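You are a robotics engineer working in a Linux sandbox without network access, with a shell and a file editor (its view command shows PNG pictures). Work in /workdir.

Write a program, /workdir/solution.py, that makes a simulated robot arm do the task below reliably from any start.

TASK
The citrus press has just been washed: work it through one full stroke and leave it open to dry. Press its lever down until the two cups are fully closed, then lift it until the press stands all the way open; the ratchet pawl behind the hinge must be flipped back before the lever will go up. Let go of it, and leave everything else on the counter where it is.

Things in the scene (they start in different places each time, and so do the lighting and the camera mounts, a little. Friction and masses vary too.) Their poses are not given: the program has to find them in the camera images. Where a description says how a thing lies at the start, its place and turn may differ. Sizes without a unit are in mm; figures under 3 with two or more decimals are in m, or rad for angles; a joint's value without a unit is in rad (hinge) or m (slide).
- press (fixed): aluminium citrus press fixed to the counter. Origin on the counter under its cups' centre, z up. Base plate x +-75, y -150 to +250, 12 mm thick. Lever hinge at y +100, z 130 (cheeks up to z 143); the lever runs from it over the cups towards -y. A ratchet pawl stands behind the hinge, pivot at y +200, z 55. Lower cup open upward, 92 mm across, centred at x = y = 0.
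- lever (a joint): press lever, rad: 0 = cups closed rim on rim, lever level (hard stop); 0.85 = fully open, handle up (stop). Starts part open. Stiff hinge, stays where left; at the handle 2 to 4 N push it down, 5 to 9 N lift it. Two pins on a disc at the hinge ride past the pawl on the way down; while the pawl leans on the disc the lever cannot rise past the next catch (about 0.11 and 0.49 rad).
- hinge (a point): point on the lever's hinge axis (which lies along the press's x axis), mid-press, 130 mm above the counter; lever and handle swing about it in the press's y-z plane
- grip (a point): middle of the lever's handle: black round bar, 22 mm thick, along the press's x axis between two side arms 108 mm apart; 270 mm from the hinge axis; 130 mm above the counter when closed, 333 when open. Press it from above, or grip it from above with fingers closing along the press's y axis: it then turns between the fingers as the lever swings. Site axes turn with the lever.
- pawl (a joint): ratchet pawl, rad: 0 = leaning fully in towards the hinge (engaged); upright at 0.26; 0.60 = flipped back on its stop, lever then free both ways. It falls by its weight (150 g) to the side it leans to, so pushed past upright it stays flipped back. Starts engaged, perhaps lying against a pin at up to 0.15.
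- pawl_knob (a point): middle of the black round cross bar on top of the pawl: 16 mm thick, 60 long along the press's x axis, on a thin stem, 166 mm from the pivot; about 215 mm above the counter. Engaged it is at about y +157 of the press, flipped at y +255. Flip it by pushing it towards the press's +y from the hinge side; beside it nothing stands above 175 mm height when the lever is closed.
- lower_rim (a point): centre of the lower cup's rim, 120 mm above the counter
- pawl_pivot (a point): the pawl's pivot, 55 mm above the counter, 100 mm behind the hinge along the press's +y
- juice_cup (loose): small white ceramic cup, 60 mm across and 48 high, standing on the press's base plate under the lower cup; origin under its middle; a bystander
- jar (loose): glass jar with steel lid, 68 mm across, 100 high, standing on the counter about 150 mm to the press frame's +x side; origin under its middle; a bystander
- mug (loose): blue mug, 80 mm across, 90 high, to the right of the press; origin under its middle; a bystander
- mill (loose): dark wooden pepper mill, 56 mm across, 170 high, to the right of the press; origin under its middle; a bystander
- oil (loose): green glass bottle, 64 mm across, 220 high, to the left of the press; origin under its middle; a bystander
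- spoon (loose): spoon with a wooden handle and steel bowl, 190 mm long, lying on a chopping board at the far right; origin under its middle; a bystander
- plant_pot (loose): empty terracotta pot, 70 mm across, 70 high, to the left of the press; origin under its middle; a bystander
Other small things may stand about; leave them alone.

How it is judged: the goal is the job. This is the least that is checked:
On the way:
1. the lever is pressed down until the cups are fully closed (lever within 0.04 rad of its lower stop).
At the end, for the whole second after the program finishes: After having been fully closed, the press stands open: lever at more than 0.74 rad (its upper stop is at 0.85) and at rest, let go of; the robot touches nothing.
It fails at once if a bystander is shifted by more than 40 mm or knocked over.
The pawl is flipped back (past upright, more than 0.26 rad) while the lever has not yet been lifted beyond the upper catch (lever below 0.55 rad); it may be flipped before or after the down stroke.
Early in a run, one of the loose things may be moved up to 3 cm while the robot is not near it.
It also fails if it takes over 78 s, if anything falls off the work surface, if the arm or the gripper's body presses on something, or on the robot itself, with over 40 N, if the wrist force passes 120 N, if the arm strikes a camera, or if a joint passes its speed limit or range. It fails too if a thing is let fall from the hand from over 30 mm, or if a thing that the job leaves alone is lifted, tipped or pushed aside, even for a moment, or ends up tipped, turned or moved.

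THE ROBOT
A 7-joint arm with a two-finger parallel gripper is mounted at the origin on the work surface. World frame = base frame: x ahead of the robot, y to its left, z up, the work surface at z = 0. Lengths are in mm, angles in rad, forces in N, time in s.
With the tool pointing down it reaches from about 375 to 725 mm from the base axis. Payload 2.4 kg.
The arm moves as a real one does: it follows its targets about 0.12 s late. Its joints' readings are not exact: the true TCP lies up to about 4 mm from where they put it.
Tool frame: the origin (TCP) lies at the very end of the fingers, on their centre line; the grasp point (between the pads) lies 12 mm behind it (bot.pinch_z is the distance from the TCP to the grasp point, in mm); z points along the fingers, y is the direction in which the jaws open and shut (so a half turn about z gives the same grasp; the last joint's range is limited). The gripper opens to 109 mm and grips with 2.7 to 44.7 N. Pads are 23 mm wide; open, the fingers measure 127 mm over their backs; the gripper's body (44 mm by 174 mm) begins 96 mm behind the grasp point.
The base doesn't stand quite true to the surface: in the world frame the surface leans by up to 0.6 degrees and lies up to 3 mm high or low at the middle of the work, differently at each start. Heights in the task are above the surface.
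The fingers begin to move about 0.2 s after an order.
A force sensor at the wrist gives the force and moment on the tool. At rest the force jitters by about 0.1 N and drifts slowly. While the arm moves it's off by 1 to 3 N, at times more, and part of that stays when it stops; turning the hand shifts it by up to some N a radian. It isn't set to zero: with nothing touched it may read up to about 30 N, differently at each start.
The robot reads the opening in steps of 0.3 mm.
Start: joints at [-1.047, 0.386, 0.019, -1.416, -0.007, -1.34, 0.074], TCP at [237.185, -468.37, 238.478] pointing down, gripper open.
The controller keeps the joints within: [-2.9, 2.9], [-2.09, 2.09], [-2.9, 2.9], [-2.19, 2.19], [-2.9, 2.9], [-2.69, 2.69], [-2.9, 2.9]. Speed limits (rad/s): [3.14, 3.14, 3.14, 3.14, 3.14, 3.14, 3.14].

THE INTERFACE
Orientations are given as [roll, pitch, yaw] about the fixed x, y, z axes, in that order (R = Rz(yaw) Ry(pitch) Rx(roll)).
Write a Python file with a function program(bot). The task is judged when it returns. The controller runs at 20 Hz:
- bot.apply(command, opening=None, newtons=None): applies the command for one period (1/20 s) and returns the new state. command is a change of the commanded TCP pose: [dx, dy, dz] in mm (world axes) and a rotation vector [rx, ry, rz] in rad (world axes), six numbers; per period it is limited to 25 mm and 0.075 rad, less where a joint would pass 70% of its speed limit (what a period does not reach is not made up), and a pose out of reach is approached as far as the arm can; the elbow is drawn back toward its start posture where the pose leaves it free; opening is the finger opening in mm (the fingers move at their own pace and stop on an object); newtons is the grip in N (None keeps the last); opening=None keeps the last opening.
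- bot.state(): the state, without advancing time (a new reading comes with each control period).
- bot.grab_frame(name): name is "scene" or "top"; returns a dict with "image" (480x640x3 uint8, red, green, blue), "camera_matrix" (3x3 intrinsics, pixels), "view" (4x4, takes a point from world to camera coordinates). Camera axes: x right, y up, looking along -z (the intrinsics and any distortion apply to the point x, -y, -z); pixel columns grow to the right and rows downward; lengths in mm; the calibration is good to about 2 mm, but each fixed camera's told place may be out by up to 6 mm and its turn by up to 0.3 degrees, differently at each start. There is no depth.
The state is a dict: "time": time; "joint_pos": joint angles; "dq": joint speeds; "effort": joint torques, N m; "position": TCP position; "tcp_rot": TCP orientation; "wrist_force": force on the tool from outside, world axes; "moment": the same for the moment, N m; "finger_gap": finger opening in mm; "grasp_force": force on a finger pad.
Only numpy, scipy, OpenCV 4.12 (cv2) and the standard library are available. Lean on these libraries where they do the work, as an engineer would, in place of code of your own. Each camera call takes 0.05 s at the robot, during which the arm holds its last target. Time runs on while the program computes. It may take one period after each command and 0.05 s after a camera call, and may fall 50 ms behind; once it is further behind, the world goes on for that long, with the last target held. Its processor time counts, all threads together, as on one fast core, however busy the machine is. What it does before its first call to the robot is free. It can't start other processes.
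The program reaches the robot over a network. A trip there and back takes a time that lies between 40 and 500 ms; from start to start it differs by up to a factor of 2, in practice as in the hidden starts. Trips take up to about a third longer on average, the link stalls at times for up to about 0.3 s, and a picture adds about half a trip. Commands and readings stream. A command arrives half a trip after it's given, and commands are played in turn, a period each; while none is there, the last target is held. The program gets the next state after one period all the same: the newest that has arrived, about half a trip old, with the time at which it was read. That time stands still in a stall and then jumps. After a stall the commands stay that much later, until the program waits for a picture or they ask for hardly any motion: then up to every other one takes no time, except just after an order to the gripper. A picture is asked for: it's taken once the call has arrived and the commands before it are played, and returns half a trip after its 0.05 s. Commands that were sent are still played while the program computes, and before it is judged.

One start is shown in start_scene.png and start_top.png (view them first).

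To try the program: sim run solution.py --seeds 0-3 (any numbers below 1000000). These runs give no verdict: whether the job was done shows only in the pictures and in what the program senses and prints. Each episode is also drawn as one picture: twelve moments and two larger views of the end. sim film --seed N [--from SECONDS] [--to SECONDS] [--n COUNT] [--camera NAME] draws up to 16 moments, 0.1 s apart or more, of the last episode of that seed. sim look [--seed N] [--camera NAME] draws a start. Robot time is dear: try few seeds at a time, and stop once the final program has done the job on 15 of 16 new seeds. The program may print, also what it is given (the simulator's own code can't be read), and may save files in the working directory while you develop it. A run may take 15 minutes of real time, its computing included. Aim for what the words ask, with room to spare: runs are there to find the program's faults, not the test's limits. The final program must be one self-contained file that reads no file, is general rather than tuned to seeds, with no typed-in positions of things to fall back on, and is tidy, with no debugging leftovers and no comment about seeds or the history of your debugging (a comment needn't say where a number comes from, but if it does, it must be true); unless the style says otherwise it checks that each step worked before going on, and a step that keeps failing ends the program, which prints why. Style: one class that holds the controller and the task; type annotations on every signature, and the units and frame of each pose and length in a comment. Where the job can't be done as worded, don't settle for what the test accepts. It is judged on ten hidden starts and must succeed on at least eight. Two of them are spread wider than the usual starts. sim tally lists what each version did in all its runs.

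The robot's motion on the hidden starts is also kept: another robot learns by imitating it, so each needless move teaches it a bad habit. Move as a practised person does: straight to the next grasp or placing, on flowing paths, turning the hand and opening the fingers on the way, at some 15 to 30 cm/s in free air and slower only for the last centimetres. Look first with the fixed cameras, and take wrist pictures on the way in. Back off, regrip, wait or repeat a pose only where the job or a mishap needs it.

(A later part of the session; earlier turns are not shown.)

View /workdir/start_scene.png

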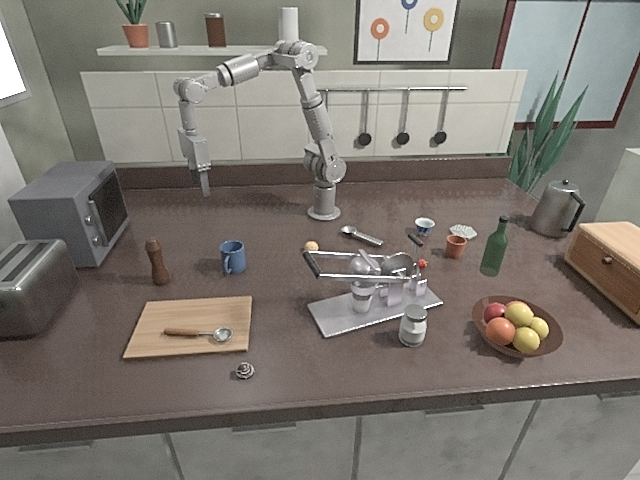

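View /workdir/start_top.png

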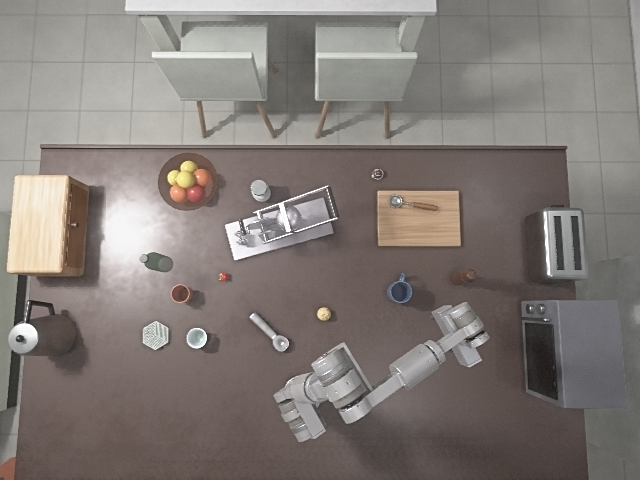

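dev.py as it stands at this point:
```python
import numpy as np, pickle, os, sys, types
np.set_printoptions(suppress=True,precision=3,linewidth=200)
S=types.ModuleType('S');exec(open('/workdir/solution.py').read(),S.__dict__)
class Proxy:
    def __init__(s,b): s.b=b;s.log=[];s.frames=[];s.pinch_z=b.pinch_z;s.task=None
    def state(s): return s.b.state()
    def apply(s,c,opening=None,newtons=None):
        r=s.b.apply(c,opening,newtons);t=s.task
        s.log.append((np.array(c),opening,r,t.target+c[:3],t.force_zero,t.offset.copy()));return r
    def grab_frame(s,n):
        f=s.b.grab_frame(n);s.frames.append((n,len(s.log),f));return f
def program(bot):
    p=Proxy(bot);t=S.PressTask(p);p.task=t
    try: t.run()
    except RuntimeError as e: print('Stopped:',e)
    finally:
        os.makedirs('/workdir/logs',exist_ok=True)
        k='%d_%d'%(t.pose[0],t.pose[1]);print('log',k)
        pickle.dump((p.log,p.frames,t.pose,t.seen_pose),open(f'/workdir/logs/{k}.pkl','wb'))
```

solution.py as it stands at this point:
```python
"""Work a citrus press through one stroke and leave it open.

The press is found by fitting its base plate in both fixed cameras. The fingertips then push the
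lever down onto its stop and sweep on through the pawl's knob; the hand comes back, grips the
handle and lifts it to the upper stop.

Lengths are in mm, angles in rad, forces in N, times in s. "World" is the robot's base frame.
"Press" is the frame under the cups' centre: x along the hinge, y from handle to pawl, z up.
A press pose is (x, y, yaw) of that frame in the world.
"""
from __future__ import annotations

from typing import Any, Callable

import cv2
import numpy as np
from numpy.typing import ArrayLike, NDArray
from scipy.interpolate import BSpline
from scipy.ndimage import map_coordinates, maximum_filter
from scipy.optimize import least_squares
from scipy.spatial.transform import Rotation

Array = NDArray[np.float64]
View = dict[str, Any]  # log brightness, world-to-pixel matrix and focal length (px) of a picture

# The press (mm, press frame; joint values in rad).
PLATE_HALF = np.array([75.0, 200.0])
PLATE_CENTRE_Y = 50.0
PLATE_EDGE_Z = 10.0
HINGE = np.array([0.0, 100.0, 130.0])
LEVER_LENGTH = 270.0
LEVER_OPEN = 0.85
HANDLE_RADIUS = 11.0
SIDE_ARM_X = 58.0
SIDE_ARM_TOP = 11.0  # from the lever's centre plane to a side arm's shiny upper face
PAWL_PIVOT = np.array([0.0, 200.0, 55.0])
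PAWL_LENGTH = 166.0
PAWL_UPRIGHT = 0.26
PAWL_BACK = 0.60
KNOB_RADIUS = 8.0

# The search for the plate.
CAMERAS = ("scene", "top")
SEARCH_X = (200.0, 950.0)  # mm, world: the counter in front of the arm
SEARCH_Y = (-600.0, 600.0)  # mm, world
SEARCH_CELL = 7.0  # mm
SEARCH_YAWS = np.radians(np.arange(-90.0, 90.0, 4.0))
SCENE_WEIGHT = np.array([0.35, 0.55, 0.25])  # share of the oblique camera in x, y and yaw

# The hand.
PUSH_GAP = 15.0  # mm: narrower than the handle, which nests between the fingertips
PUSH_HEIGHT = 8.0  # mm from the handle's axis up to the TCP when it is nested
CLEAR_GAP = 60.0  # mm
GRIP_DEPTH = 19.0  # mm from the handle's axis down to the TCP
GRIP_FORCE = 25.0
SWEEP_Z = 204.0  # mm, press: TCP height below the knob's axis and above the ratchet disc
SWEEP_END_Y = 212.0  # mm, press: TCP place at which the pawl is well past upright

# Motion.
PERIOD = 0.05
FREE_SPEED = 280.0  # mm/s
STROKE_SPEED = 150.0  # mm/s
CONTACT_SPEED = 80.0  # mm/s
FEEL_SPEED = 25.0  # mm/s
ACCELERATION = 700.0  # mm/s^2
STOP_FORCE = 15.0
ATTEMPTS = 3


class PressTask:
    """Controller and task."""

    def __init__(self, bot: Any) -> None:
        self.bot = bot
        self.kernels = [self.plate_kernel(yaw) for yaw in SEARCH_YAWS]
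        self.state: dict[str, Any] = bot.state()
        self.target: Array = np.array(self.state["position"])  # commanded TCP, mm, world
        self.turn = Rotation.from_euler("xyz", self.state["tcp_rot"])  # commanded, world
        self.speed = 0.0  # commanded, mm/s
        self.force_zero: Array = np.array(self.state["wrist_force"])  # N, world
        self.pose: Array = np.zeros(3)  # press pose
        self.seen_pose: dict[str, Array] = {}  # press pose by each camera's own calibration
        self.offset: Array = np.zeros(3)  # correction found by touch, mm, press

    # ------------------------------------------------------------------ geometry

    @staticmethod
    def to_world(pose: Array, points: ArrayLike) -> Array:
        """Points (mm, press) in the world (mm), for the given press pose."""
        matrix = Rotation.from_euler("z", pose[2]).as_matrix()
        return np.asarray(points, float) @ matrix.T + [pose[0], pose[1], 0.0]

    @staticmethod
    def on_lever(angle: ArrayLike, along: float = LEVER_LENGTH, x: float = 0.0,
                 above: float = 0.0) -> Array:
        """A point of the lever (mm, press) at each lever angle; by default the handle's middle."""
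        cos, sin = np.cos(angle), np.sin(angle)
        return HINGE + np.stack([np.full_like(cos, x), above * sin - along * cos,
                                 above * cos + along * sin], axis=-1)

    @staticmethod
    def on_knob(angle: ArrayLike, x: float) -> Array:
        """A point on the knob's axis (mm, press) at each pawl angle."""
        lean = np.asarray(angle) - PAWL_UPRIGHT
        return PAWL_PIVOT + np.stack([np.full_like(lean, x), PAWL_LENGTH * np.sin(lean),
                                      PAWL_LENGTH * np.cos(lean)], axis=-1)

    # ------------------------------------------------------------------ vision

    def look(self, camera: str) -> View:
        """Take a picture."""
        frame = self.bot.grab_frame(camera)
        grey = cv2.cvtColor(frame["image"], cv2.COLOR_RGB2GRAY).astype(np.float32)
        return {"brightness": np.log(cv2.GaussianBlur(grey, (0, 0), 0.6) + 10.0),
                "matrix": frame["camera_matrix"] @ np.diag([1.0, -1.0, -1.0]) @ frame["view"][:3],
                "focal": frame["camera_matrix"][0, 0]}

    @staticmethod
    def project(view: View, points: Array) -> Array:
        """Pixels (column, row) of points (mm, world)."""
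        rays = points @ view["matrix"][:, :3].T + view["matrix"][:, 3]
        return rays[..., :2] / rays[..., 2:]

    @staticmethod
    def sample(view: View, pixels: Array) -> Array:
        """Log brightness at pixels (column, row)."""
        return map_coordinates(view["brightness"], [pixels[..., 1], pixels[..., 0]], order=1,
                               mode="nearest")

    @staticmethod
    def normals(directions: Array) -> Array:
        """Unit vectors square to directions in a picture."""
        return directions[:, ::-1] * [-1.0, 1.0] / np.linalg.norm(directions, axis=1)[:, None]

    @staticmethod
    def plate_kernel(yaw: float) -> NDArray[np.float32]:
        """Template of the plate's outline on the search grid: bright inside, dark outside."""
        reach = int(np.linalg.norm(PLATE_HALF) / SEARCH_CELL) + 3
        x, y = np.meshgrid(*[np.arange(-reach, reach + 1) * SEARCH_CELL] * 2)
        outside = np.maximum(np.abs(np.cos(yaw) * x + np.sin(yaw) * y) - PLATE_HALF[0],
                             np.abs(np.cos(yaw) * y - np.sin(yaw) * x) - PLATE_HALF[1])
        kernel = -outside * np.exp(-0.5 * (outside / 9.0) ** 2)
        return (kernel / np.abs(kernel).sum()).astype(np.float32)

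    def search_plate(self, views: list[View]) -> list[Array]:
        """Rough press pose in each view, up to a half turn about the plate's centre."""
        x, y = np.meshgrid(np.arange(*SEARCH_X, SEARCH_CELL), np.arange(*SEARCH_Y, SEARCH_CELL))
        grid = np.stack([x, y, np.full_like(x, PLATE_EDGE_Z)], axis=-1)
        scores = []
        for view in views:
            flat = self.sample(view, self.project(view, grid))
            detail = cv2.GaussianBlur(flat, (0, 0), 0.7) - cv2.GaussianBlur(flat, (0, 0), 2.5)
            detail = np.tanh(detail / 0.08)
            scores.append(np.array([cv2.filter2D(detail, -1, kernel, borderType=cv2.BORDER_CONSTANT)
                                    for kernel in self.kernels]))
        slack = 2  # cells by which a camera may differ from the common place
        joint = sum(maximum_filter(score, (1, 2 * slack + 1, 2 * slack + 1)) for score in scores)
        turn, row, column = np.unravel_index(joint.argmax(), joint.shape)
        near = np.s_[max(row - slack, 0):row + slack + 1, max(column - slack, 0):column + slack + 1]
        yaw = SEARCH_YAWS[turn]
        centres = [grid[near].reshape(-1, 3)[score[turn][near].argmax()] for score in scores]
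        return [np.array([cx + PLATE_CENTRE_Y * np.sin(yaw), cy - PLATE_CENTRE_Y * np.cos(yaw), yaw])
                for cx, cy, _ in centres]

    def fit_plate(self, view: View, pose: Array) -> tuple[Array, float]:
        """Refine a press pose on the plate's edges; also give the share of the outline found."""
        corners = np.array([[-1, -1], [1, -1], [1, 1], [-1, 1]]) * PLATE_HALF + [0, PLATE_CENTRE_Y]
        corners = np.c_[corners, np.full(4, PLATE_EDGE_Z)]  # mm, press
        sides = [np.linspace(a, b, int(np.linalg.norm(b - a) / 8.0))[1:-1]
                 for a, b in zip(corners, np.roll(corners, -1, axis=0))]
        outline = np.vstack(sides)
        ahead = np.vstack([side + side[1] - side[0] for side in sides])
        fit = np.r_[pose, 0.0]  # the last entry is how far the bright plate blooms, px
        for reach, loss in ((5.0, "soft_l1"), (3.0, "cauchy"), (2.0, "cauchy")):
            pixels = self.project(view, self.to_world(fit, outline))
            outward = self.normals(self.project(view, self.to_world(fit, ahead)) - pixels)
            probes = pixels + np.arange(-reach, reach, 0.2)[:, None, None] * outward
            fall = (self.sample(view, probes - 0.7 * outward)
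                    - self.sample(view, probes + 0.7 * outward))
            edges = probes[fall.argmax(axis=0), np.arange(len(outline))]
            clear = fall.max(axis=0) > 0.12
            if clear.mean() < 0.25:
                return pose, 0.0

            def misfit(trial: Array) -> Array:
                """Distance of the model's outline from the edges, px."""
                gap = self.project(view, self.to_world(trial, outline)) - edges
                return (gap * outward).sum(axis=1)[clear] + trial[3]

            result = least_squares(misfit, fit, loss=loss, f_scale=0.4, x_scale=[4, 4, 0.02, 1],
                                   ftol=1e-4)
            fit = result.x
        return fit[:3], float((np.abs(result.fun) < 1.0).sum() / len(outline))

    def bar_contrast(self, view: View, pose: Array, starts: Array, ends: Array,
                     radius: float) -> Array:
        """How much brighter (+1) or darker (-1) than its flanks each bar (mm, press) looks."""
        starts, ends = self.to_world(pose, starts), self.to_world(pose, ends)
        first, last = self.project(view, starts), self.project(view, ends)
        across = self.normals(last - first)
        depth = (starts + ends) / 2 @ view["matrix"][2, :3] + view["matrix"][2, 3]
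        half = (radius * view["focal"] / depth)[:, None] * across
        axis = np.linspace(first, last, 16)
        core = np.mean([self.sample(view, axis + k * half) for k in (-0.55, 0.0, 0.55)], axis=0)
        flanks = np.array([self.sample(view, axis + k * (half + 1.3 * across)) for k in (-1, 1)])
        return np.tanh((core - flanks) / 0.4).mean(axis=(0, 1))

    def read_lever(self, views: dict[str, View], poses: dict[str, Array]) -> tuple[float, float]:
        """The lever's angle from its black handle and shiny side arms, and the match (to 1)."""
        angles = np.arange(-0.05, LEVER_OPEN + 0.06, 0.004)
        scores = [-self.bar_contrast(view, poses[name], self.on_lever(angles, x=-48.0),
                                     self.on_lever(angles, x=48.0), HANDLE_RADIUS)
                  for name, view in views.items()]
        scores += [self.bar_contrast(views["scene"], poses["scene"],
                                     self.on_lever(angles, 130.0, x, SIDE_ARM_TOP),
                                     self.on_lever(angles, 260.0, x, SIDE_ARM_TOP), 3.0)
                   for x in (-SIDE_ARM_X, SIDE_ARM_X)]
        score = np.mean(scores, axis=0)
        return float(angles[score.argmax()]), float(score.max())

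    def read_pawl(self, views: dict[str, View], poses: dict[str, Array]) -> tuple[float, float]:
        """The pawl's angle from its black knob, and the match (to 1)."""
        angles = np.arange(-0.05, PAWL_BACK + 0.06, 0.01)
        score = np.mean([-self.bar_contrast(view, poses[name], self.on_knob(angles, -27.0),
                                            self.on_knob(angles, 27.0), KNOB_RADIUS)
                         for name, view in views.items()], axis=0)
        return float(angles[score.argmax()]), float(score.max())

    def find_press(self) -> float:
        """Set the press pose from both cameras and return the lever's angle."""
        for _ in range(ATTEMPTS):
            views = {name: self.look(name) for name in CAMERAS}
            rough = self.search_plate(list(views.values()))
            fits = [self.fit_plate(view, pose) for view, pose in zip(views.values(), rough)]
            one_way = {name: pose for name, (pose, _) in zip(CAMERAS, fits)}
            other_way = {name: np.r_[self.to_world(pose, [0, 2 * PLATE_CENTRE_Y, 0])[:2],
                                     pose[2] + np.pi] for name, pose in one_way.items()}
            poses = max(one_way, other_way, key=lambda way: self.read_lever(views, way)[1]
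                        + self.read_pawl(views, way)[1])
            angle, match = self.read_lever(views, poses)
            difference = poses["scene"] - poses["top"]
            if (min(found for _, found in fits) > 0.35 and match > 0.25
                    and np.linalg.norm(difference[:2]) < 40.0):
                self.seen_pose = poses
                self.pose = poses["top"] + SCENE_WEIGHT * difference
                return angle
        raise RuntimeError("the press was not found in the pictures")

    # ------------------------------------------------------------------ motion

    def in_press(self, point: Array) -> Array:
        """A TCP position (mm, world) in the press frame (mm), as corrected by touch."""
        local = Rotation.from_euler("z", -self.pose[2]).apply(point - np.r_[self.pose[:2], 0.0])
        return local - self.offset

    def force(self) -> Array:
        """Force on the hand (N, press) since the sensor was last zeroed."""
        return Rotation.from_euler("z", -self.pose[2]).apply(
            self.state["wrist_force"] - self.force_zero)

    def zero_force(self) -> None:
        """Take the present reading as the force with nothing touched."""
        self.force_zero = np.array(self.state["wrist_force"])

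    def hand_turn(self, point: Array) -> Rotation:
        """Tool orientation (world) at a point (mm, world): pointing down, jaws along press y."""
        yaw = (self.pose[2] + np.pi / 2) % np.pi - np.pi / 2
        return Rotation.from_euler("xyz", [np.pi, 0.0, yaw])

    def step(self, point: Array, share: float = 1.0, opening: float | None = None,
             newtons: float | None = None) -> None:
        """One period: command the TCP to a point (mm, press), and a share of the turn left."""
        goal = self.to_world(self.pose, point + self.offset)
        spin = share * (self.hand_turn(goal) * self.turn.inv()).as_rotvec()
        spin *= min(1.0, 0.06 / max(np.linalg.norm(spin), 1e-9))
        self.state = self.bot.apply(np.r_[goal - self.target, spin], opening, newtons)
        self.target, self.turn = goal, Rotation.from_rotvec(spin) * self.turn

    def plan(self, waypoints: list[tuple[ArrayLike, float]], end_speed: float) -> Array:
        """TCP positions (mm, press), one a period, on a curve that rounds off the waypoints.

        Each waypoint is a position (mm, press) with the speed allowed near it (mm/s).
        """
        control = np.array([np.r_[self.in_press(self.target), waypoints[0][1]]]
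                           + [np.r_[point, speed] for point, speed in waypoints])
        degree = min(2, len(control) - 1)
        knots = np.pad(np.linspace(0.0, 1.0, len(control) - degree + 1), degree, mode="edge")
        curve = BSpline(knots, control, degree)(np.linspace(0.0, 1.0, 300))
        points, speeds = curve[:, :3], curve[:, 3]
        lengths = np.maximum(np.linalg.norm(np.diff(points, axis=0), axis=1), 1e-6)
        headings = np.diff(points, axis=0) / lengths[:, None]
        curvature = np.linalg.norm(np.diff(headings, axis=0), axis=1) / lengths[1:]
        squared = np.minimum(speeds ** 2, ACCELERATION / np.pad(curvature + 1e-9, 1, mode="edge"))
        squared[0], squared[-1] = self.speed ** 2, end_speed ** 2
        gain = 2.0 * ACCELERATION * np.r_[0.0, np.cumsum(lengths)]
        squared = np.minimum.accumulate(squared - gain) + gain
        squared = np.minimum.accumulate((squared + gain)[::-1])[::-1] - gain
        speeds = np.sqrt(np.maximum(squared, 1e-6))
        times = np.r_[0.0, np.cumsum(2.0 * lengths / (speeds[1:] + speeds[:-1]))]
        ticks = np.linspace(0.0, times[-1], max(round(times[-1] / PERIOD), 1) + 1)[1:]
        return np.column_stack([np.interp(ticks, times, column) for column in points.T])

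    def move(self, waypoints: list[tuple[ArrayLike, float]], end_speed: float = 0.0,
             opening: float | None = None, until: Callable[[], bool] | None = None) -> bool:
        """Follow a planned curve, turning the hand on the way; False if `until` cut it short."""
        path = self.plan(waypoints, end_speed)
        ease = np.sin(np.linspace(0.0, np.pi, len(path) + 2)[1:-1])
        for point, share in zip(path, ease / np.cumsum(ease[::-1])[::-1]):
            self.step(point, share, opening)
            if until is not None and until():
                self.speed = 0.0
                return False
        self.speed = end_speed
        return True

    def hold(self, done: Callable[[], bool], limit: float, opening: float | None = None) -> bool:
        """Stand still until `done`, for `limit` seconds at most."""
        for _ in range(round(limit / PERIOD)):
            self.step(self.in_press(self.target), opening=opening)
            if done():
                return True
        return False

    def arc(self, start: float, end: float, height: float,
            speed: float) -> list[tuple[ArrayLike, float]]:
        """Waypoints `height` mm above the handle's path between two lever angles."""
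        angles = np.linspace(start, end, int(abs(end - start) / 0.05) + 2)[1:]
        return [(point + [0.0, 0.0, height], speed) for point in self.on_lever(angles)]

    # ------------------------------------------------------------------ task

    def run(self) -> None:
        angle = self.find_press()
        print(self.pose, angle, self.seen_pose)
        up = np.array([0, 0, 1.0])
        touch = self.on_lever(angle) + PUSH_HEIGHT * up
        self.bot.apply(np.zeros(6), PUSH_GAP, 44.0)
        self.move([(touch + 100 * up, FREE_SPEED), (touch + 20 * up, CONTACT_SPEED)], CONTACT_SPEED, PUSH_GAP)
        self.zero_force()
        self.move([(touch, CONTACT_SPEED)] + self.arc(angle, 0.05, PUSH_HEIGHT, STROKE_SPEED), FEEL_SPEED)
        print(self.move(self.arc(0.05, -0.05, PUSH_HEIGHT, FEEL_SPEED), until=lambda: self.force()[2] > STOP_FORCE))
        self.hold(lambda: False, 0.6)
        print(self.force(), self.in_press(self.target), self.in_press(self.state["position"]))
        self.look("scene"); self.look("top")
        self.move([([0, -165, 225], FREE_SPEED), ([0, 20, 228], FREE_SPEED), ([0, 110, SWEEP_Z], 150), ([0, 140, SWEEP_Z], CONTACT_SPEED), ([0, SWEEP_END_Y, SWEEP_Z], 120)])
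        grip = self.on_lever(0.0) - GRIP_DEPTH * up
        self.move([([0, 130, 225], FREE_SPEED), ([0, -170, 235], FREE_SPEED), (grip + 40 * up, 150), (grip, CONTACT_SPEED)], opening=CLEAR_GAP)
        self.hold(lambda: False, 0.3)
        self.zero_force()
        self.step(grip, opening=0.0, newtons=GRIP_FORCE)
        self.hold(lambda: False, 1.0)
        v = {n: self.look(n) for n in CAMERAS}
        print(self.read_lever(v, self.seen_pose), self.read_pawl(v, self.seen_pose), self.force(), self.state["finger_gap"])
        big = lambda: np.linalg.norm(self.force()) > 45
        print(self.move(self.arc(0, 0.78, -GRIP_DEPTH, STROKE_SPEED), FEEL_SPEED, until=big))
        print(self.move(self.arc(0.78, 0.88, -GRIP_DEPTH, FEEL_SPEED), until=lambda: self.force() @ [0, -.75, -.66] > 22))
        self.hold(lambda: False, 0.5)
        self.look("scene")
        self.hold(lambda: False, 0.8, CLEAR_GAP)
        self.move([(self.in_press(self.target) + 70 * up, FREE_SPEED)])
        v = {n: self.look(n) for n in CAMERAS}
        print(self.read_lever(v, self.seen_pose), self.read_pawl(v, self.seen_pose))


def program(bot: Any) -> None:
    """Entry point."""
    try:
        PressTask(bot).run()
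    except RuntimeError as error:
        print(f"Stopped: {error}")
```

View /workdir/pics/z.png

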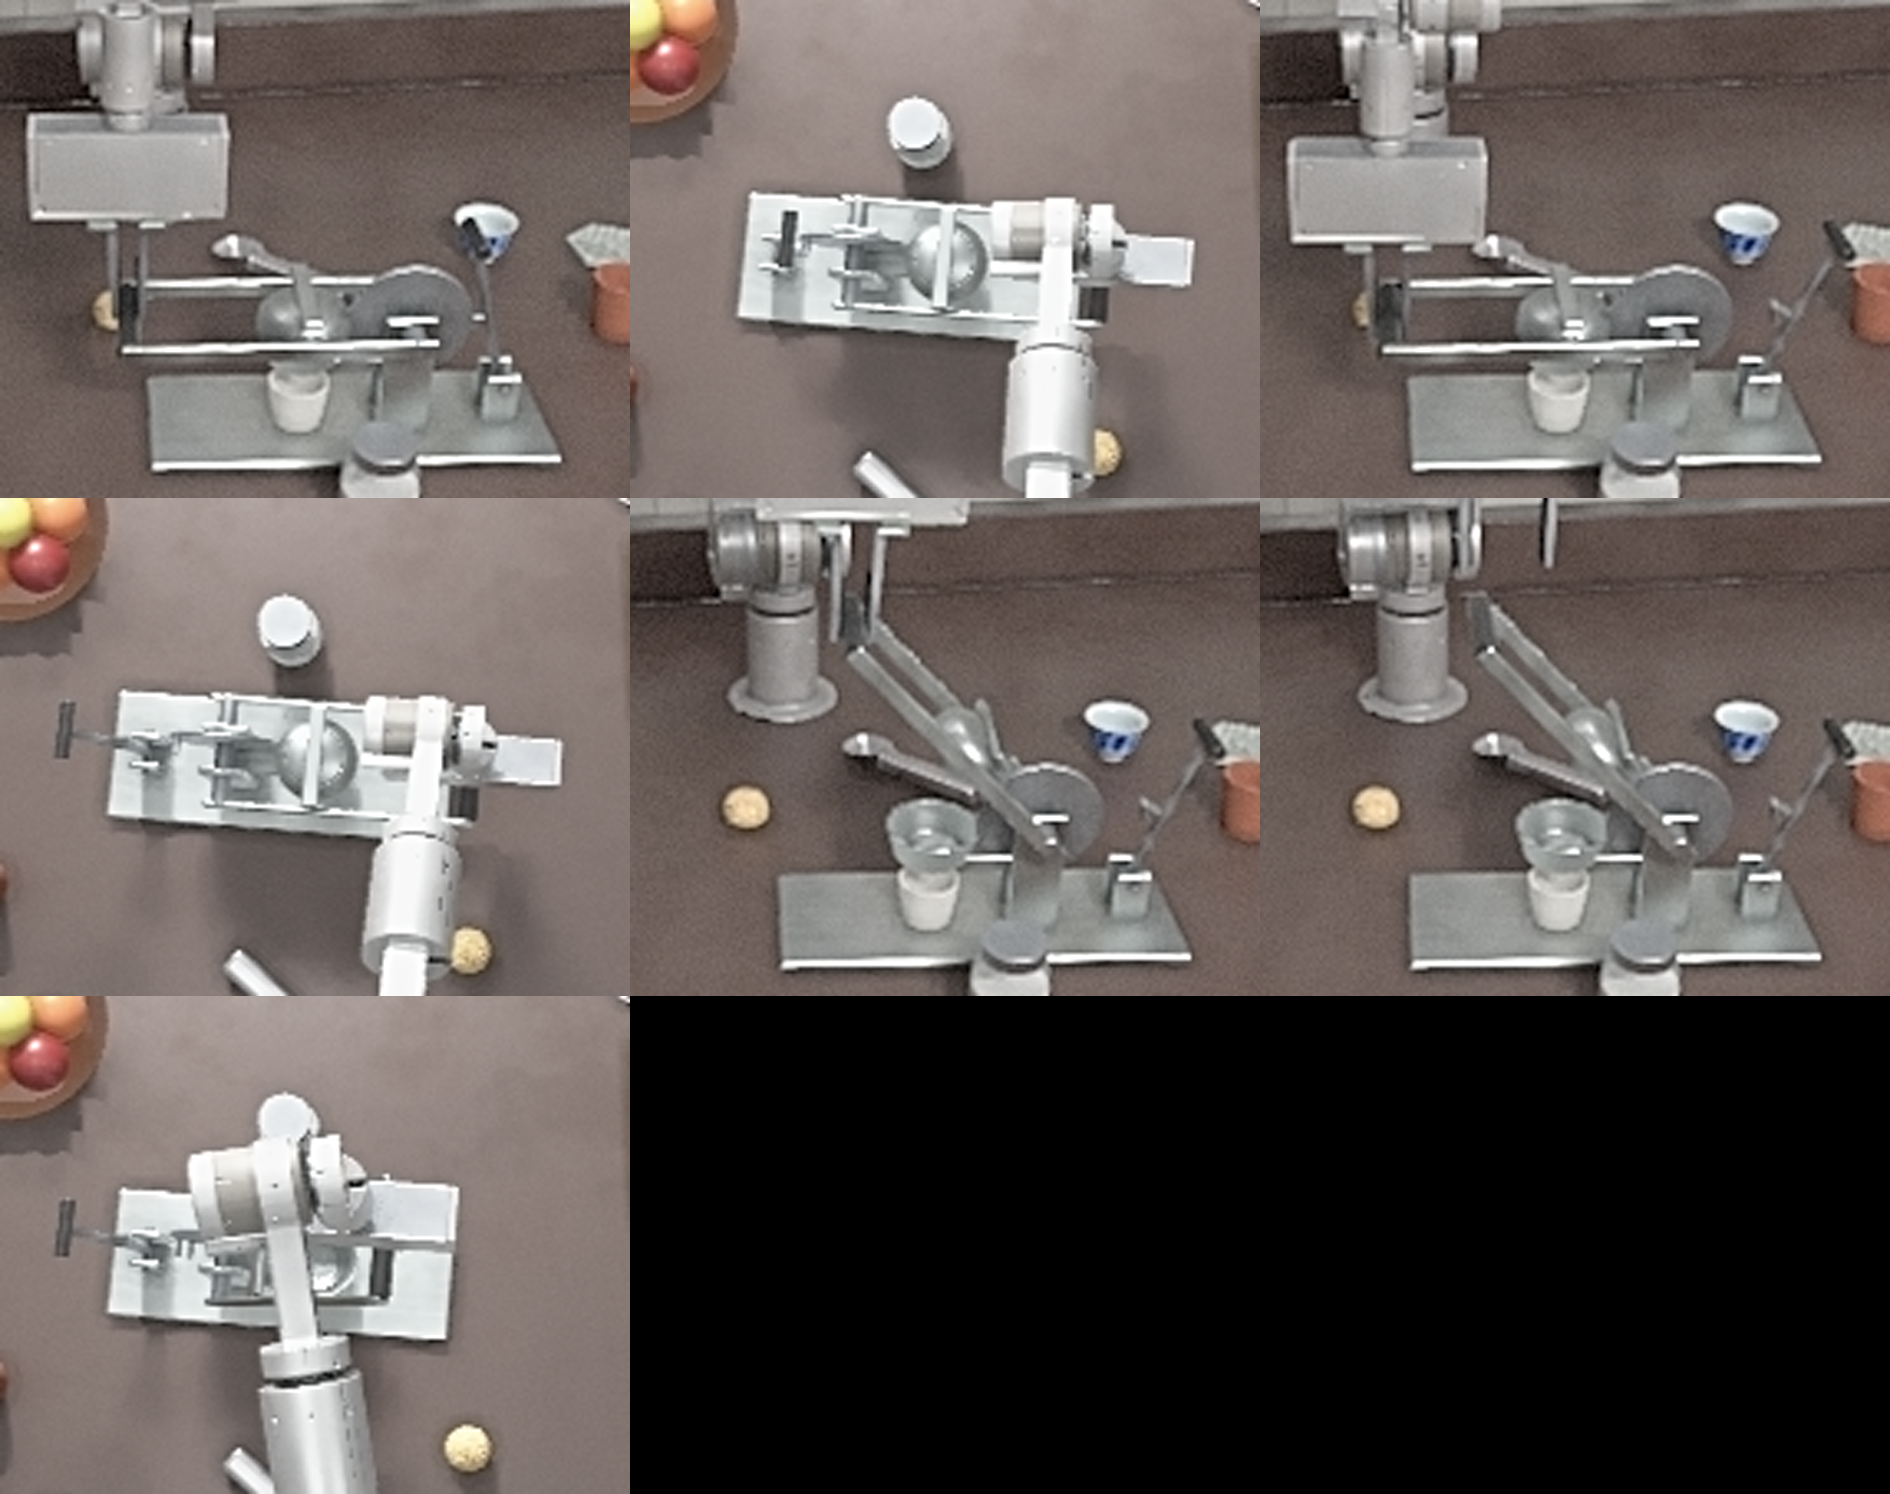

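```bash
cd /workdir; python3 - <<'E'
s=open('solution.py').read()
a=s.index('# The hand.');b=s.index('class PressTask')
s=s[:a]+'''# The hand.
PUSH_GAP = 17.0  # mm: narrower than the handle, which nests between the fingertips
PUSH_HEIGHT = 7.0  # mm from the handle's axis up to the TCP when it is nested
PUSH_FORCE = 44.0  # keeps the handle from wedging the fingers apart
CLEAR_GAP = 60.0  # mm
GRIP_DEPTH = 24.0  # mm from the handle's axis down to the TCP
GRIP_FORCE = 25.0
SWEEP_Z = 204.0  # mm, press: TCP height below the knob's axis and above the ratchet disc
SWEEP_END_Y = 206.0  # mm, press: TCP place at which the pawl is well past upright
UPRIGHT_REACH = (410.0, 680.0)  # mm from the base axis; outside this band the tool leans
LEAN_PER_MM = 0.003
UP = np.array([0.0, 0.0, 1.0])

# Motion.
PERIOD = 0.05
FREE_SPEED = 280.0  # mm/s
STROKE_SPEED = 160.0  # mm/s
CONTACT_SPEED = 90.0  # mm/s
FEEL_SPEED = 22.0  # mm/s
ACCELERATION = 700.0  # mm/s^2
FEEL_RANGE = 0.035  # rad of lever before a stop that are travelled at FEEL_SPEED
OVERTRAVEL = 0.06  # rad of lever by which a stop is sought beyond its expected place
LOWER_STOP_FORCE = 10.0
UPPER_STOP_FORCE = 16.0
BLOCKED_FORCE = 25.0
ATTEMPTS = 3


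'''+s[b:]
s=s.replace('''        self.speed = 0.0  # commanded, mm/s
''','''        self.yaw = float(self.state["tcp_rot"][2])  # commanded, world
        self.speed = 0.0  # commanded, mm/s
''')
s=s.replace('''found by touch, mm, press
''','''found by touch, mm, press
        self.was_closed = False
        self.pawl_back = False
''')
s=s.replace('''Array = NDArray[np.float64]
''','''Array = NDArray[np.float64]
Waypoint = tuple[ArrayLike, float]  # TCP position (mm, press) and the speed allowed there (mm/s)
''')
a=s.index('    def hand_turn');b=s.index('    def plan')
s=s[:a]+'''    def step(self, point: Array, opening: float | None = None,
             newtons: float | None = None) -> None:
        """One period: command the TCP to a point (mm, press), and the fingers (mm, N).

        The tool points down, but leans where that keeps the wrist within the arm's reach.
        """
        shift = self.to_world(self.pose, point + self.offset) - self.target
        shift *= 24.0 / max(np.linalg.norm(shift), 24.0)
        self.target = self.target + shift
        radius = np.linalg.norm(self.target[:2])
        lean = LEAN_PER_MM * (radius - np.clip(radius, *UPRIGHT_REACH))
        turn = (Rotation.from_rotvec(lean * np.cross(self.target, UP) / radius)
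                * Rotation.from_euler("xyz", [np.pi, 0.0, self.yaw]))
        spin = (turn * self.turn.inv()).as_rotvec()
        spin *= 0.07 / max(np.linalg.norm(spin), 0.07)
        self.turn = Rotation.from_rotvec(spin) * self.turn
        self.state = self.bot.apply(np.r_[shift, spin], opening, newtons)

'''+s[b:]
s=s.replace('''    def plan(self, waypoints: list[tuple[ArrayLike, float]], end_speed: float) -> Array:
        """TCP positions (mm, press), one a period, on a curve that rounds off the waypoints.

        Each waypoint is a position (mm, press) with the speed allowed near it (mm/s).
        """
''','''    def plan(self, waypoints: list[Waypoint], end_speed: float) -> Array:
        """TCP positions (mm, press), one a period, on a curve that rounds off the waypoints."""
''')
s=s.replace('''    def force(self)''','''    def tcp(self) -> Array:
        """The measured TCP position (mm, press)."""
        return self.in_press(self.state["position"])

    def force(self)''')
a=s.index('    def move');b=s.index('def program')
s=s[:a]+'''    def move(self, waypoints: list[Waypoint], end_speed: float = 0.0, opening: float | None = None,
             newtons: float | None = None, until: Callable[[], bool] | None = None) -> bool:
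        """Follow a planned curve; True if `until` cut it short.

        On the way the fingers take their opening (mm) and the jaws line up with the press's y.
        """
        path = self.plan(waypoints, end_speed)
        aligned = (self.pose[2] + np.pi / 2) % np.pi - np.pi / 2
        ease = np.sin(np.linspace(0.0, np.pi / 2, len(path) + 1)[1:]) ** 2
        for point, yaw in zip(path, self.yaw + ease * (aligned - self.yaw)):
            self.yaw = yaw
            self.step(point, opening, newtons)
            if until is not None and until():
                self.speed = 0.0
                return True
        self.speed = end_speed
        return False

    def wait(self, done: Callable[[], bool], limit: float) -> bool:
        """Stand still until `done`, for `limit` seconds at most."""
        for _ in range(round(limit / PERIOD)):
            if done():
                return True
            self.step(self.in_press(self.target))
        return done()

    def blocked(self) -> bool:
        """Whether the hand has run into something."""
        return bool(np.linalg.norm(self.force()) > BLOCKED_FORCE)

    def holding(self) -> bool:
        """Whether the handle is clamped between the pads."""
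        return (abs(self.state["finger_gap"] - 2 * HANDLE_RADIUS) < 4.0
                and self.state["grasp_force"] > 0.6 * GRIP_FORCE)

    # ------------------------------------------------------------------ task

    def swing(self, start: float, stop: float, gripped: bool) -> Array:
        """Swing the lever onto one of its stops; give the stop's offset from the model (mm, press).

        A gripped handle rolls along one pad as it turns, which the hand's height makes up for.
        """
        sense = 1.0 if stop > 0.0 else -1.0
        threshold = UPPER_STOP_FORCE if stop > 0.0 else LOWER_STOP_FORCE
        heading = sense * np.array([0.0, np.sin(stop), np.cos(stop)])  # press

        def hand(angle: float) -> Array:
            """TCP position (mm, press) at a lever angle."""
            height = HANDLE_RADIUS * (angle - start) - GRIP_DEPTH if gripped else PUSH_HEIGHT
            return self.on_lever(angle) + height * UP

        def arc(first: float, last: float, speed: float) -> list[Waypoint]:
            """Waypoints between two lever angles."""
            angles = np.linspace(first, last, int(abs(last - first) / 0.05) + 2)[1:]
            return [(hand(angle), speed) for angle in angles]

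        def at_stop() -> bool:
            """Whether the lever resists more than its hinge does."""
            return bool(-self.force() @ heading > threshold)

        near = stop - sense * FEEL_RANGE
        lead_in = [] if gripped else [(hand(start), CONTACT_SPEED)]
        if self.move(lead_in + arc(start, near, STROKE_SPEED), FEEL_SPEED, until=self.blocked):
            raise RuntimeError("the lever jammed on the way")
        self.move(arc(near, stop + sense * OVERTRAVEL, FEEL_SPEED), until=at_stop)
        if not self.wait(at_stop, 0.8):
            raise RuntimeError("the lever's stop was not felt")
        error = self.tcp() - hand(stop)
        if abs(error @ heading) > 14.0:
            raise RuntimeError("the lever stopped in the wrong place")
        return error

    def push_closed(self, angle: float) -> None:
        """Press the lever down with the fingertips, and correct the model by where it stops."""
        touch = self.on_lever(angle) + PUSH_HEIGHT * UP  # mm, press
        self.move([(touch + 110.0 * UP, FREE_SPEED), (touch + 22.0 * UP, CONTACT_SPEED)],
                  CONTACT_SPEED, PUSH_GAP, PUSH_FORCE)
        self.zero_force()
        self.offset += self.swing(angle, 0.0, gripped=False) * [0.0, 1.0, 1.0]

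    def flip_pawl(self) -> None:
        """Sweep over the closed cups and push the knob back with the outside of a finger."""
        self.move([(self.in_press(self.target) * [1.0, 1.0, 0.0] + (SWEEP_Z + 22.0) * UP, FREE_SPEED),
                   ([0.0, 30.0, SWEEP_Z + 22.0], FREE_SPEED),
                   ([0.0, 100.0, SWEEP_Z], STROKE_SPEED)], STROKE_SPEED, PUSH_GAP)
        if self.move([([0.0, 135.0, SWEEP_Z], CONTACT_SPEED),
                      ([0.0, SWEEP_END_Y, SWEEP_Z], STROKE_SPEED)], until=self.blocked):
            raise RuntimeError("the pawl would not give way")

    def reach_handle(self, angle: float) -> None:
        """Bring the open fingers down around the handle and order them shut."""
        grip = self.on_lever(angle) - GRIP_DEPTH * UP  # mm, press
        here = self.in_press(self.target)
        height = max(grip[2] + 90.0, SWEEP_Z + 28.0)
        self.move([(np.r_[0.75 * here[:2] + 0.25 * grip[:2], height], FREE_SPEED),
                   (np.r_[grip[:2], height], FREE_SPEED),
                   (grip + 55.0 * UP, STROKE_SPEED)], STROKE_SPEED, CLEAR_GAP)
        self.zero_force()
        if self.move([(grip, STROKE_SPEED)], until=self.blocked):
            raise RuntimeError("the fingers landed on the lever")
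        self.step(grip, 0.0, GRIP_FORCE)

    def confirm_grip(self, angle: float) -> None:
        """Wait for the grip, which draws the yielding wrist onto the handle, and follow it."""
        if not self.wait(self.holding, 1.5):
            raise RuntimeError("the handle is not between the fingers")
        self.offset[1] += self.tcp()[1] - self.on_lever(angle)[1]

    def let_go(self) -> None:
        """Take the strain off the lever, open the fingers and rise clear of the handle."""
        here = self.tcp()
        self.step(here, CLEAR_GAP)
        if not self.wait(lambda: self.state["finger_gap"] > 2 * HANDLE_RADIUS + 4.0, 1.5):
            raise RuntimeError("the fingers did not open")
        self.move([(here + 65.0 * UP, FREE_SPEED)])

    def work_press(self, angle: float, first_try: bool) -> None:
        """Do what is left of the stroke, from the given lever angle up to the upper stop."""
        if not self.was_closed or (not self.pawl_back and angle > 0.1):
            if first_try:
                self.push_closed(angle)
            else:
                self.reach_handle(angle)
                self.confirm_grip(angle)
                self.swing(angle, 0.0, gripped=True)
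                self.let_go()
            self.was_closed, angle = True, 0.0
        if not self.pawl_back:
            self.flip_pawl()
        self.reach_handle(angle)
        pawl, match = self.read_pawl(self.look_both(), self.seen_pose)  # while the fingers shut
        self.pawl_back = pawl > PAWL_UPRIGHT and match > 0.15
        if not self.pawl_back:
            raise RuntimeError("the pawl is not seen flipped back")
        self.confirm_grip(angle)
        self.swing(angle, LEVER_OPEN, gripped=True)
        if not self.holding():
            raise RuntimeError("the handle slipped from the fingers")

    def run(self) -> None:
        """Work the press; after a mishap let go, look again and carry on from there."""
        angle = self.find_press()
        for attempt in range(ATTEMPTS):
            fault = ""
            try:
                self.work_press(angle, first_try=attempt == 0)
            except RuntimeError as error:
                fault = str(error)
            self.let_go()
            angle, _ = self.read_lever(self.look_both(), self.seen_pose)
            if not fault and angle > LEVER_OPEN - 0.1:
                print(f"The press was closed and now stands open (lever seen at {angle:.2f} rad).")
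                return
            print(f"Attempt {attempt + 1}: {fault or 'the lever is not seen open'}.")
        raise RuntimeError(f"the stroke failed {ATTEMPTS} times")


'''+s[b:]
s=s.replace('views = {name: self.look(name) for name in CAMERAS}','views = self.look_both()')
s=s.replace('''    @staticmethod
    def project''','''    def look_both(self) -> dict[str, View]:
        """Take a picture with each camera."""
        return {name: self.look(name) for name in CAMERAS}

    @staticmethod
    def project''')
s=s.replace('SIDE_ARM_TOP = 11.0','SIDE_ARM_TOP = 9.0')
open('solution.py','w').write(s)
d=open('dev.py').read()
d=d.replace("    try: t.run()","""    def wrap(n):
        f=getattr(t,n)
        def g(*a,**k):
            r=f(*a,**k)
            if n in('swing','confirm_grip') or t.seen_pose: print(f"{t.state['time']:.2f}",n,np.array(r) if r is not None else '',*(('off',t.offset,'F',t.force()) if n in('swing','confirm_grip') else ()),*((t.pose,t.seen_pose['scene']-t.seen_pose['top']) if n=='find_press' else ()))
            return r
        setattr(t,n,g)
    for n in('find_press','swing','confirm_grip','read_lever','read_pawl'): wrap(n)
    try: t.run()""")
open('dev.py','w').write(d)
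E
sim run dev.py --seeds 0,4,6,8
```

```text
seed 0: ran (15.67 s, 0.07 s of it while the program computed)
  peaks (forces smoothed over 0.04 s; joint_speed as a share of its limit): {'wrist_N': 38.88, 'joint_speed': 0.19}
  printed:
    0.00 find_press 0.6340000000000006 [553.41   43.139   0.22 ] [-20.62   -0.828   0.018]
    5.11 swing [-4.1   -7.441  1.215] off [0. 0. 0.] F [-0.986 -4.802 10.708]
    9.97 read_pawl [0.58  0.501]
    10.62 confirm_grip  off [ 0.    -7.705  1.215] F [0.807 2.061 0.092]
    12.93 swing [-3.639 -0.349 -1.781] off [ 0.    -7.705  1.215] F [  3.155   2.187 -31.415]
    13.93 read_lever [0.842 0.465]
    The press was closed and now stands open (lever seen at 0.84 rad).
    log 553_43
seed 4: ran (15.8 s, 0.07 s of it while the program computed)
  peaks (forces smoothed over 0.04 s; joint_speed as a share of its limit): {'wrist_N': 41.85, 'joint_speed': 0.21}
  printed:
    0.00 find_press 0.5580000000000005 [580.627   9.169  -0.495] [-5.842  2.789  0.005]
    4.92 swing [-0.071  1.478  2.236] off [0. 0. 0.] F [-1.71   2.537 14.031]
    9.82 read_pawl [0.58  0.646]
    10.63 confirm_grip  off [0.    1.677 2.236] F [ 0.541 -2.605 -2.582]
    12.93 swing [-0.988  1.195 -6.02 ] off [0.    1.677 2.236] F [  7.243   2.471 -28.63 ]
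    13.98 read_lever [0.85  0.567]
    The press was closed and now stands open (lever seen at 0.85 rad).
    log 580_9
seed 6: ran (16.41 s, 0.08 s of it while the program computed)
  peaks (forces smoothed over 0.04 s; joint_speed as a share of its limit): {'wrist_N': 44.52, 'joint_speed': 0.2}
  printed:
    0.00 find_press 0.7020000000000006 [471.59   61.353   0.003] [0.098 4.404 0.008]
    5.17 swing [-1.977 -0.785  1.54 ] off [0. 0. 0.] F [-3.305  1.161 11.142]
    10.07 read_pawl [0.59  0.715]
    10.88 confirm_grip  off [ 0.    -0.945  1.54 ] F [-0.975 -1.428  1.686]
    13.47 swing [ 0.096  0.32  -0.237] off [ 0.    -0.945  1.54 ] F [  9.842  -5.071 -24.919]
    14.57 read_lever [0.842 0.561]
    The press was closed and now stands open (lever seen at 0.84 rad).
    log 471_61
seed 8: ran (16.63 s, 0.06 s of it while the program computed)
  peaks (forces smoothed over 0.04 s; joint_speed as a share of its limit): {'wrist_N': 33.52, 'joint_speed': 0.19}
  printed:
    0.00 find_press 0.6660000000000006 [523.477 130.05    0.558] [13.997 -0.833 -0.001]
    5.67 swing [-0.37   2.734 -1.4  ] off [0. 0. 0.] F [-2.817  2.151 10.612]
    10.57 read_pawl [0.55  0.775]
    11.32 confirm_grip  off [ 0.     2.839 -1.4  ] F [ 0.134 -0.078 -0.18 ]
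    14.01 swing [-0.832  0.511  1.879] off [ 0.     2.839 -1.4  ] F [  8.659  -8.795 -17.538]
    14.97 read_lever [0.846 0.47 ]
    The press was closed and now stands open (lever seen at 0.85 rad).
    log 523_130
seed 0 drawn, picture: /workdir/pics/film_17_0.png
seed 4 drawn, picture: /workdir/pics/film_17_4.png
seed 6 drawn, picture: /workdir/pics/film_17_6.png
seed 8 drawn, picture: /workdir/pics/film_17_8.png
4 run
```

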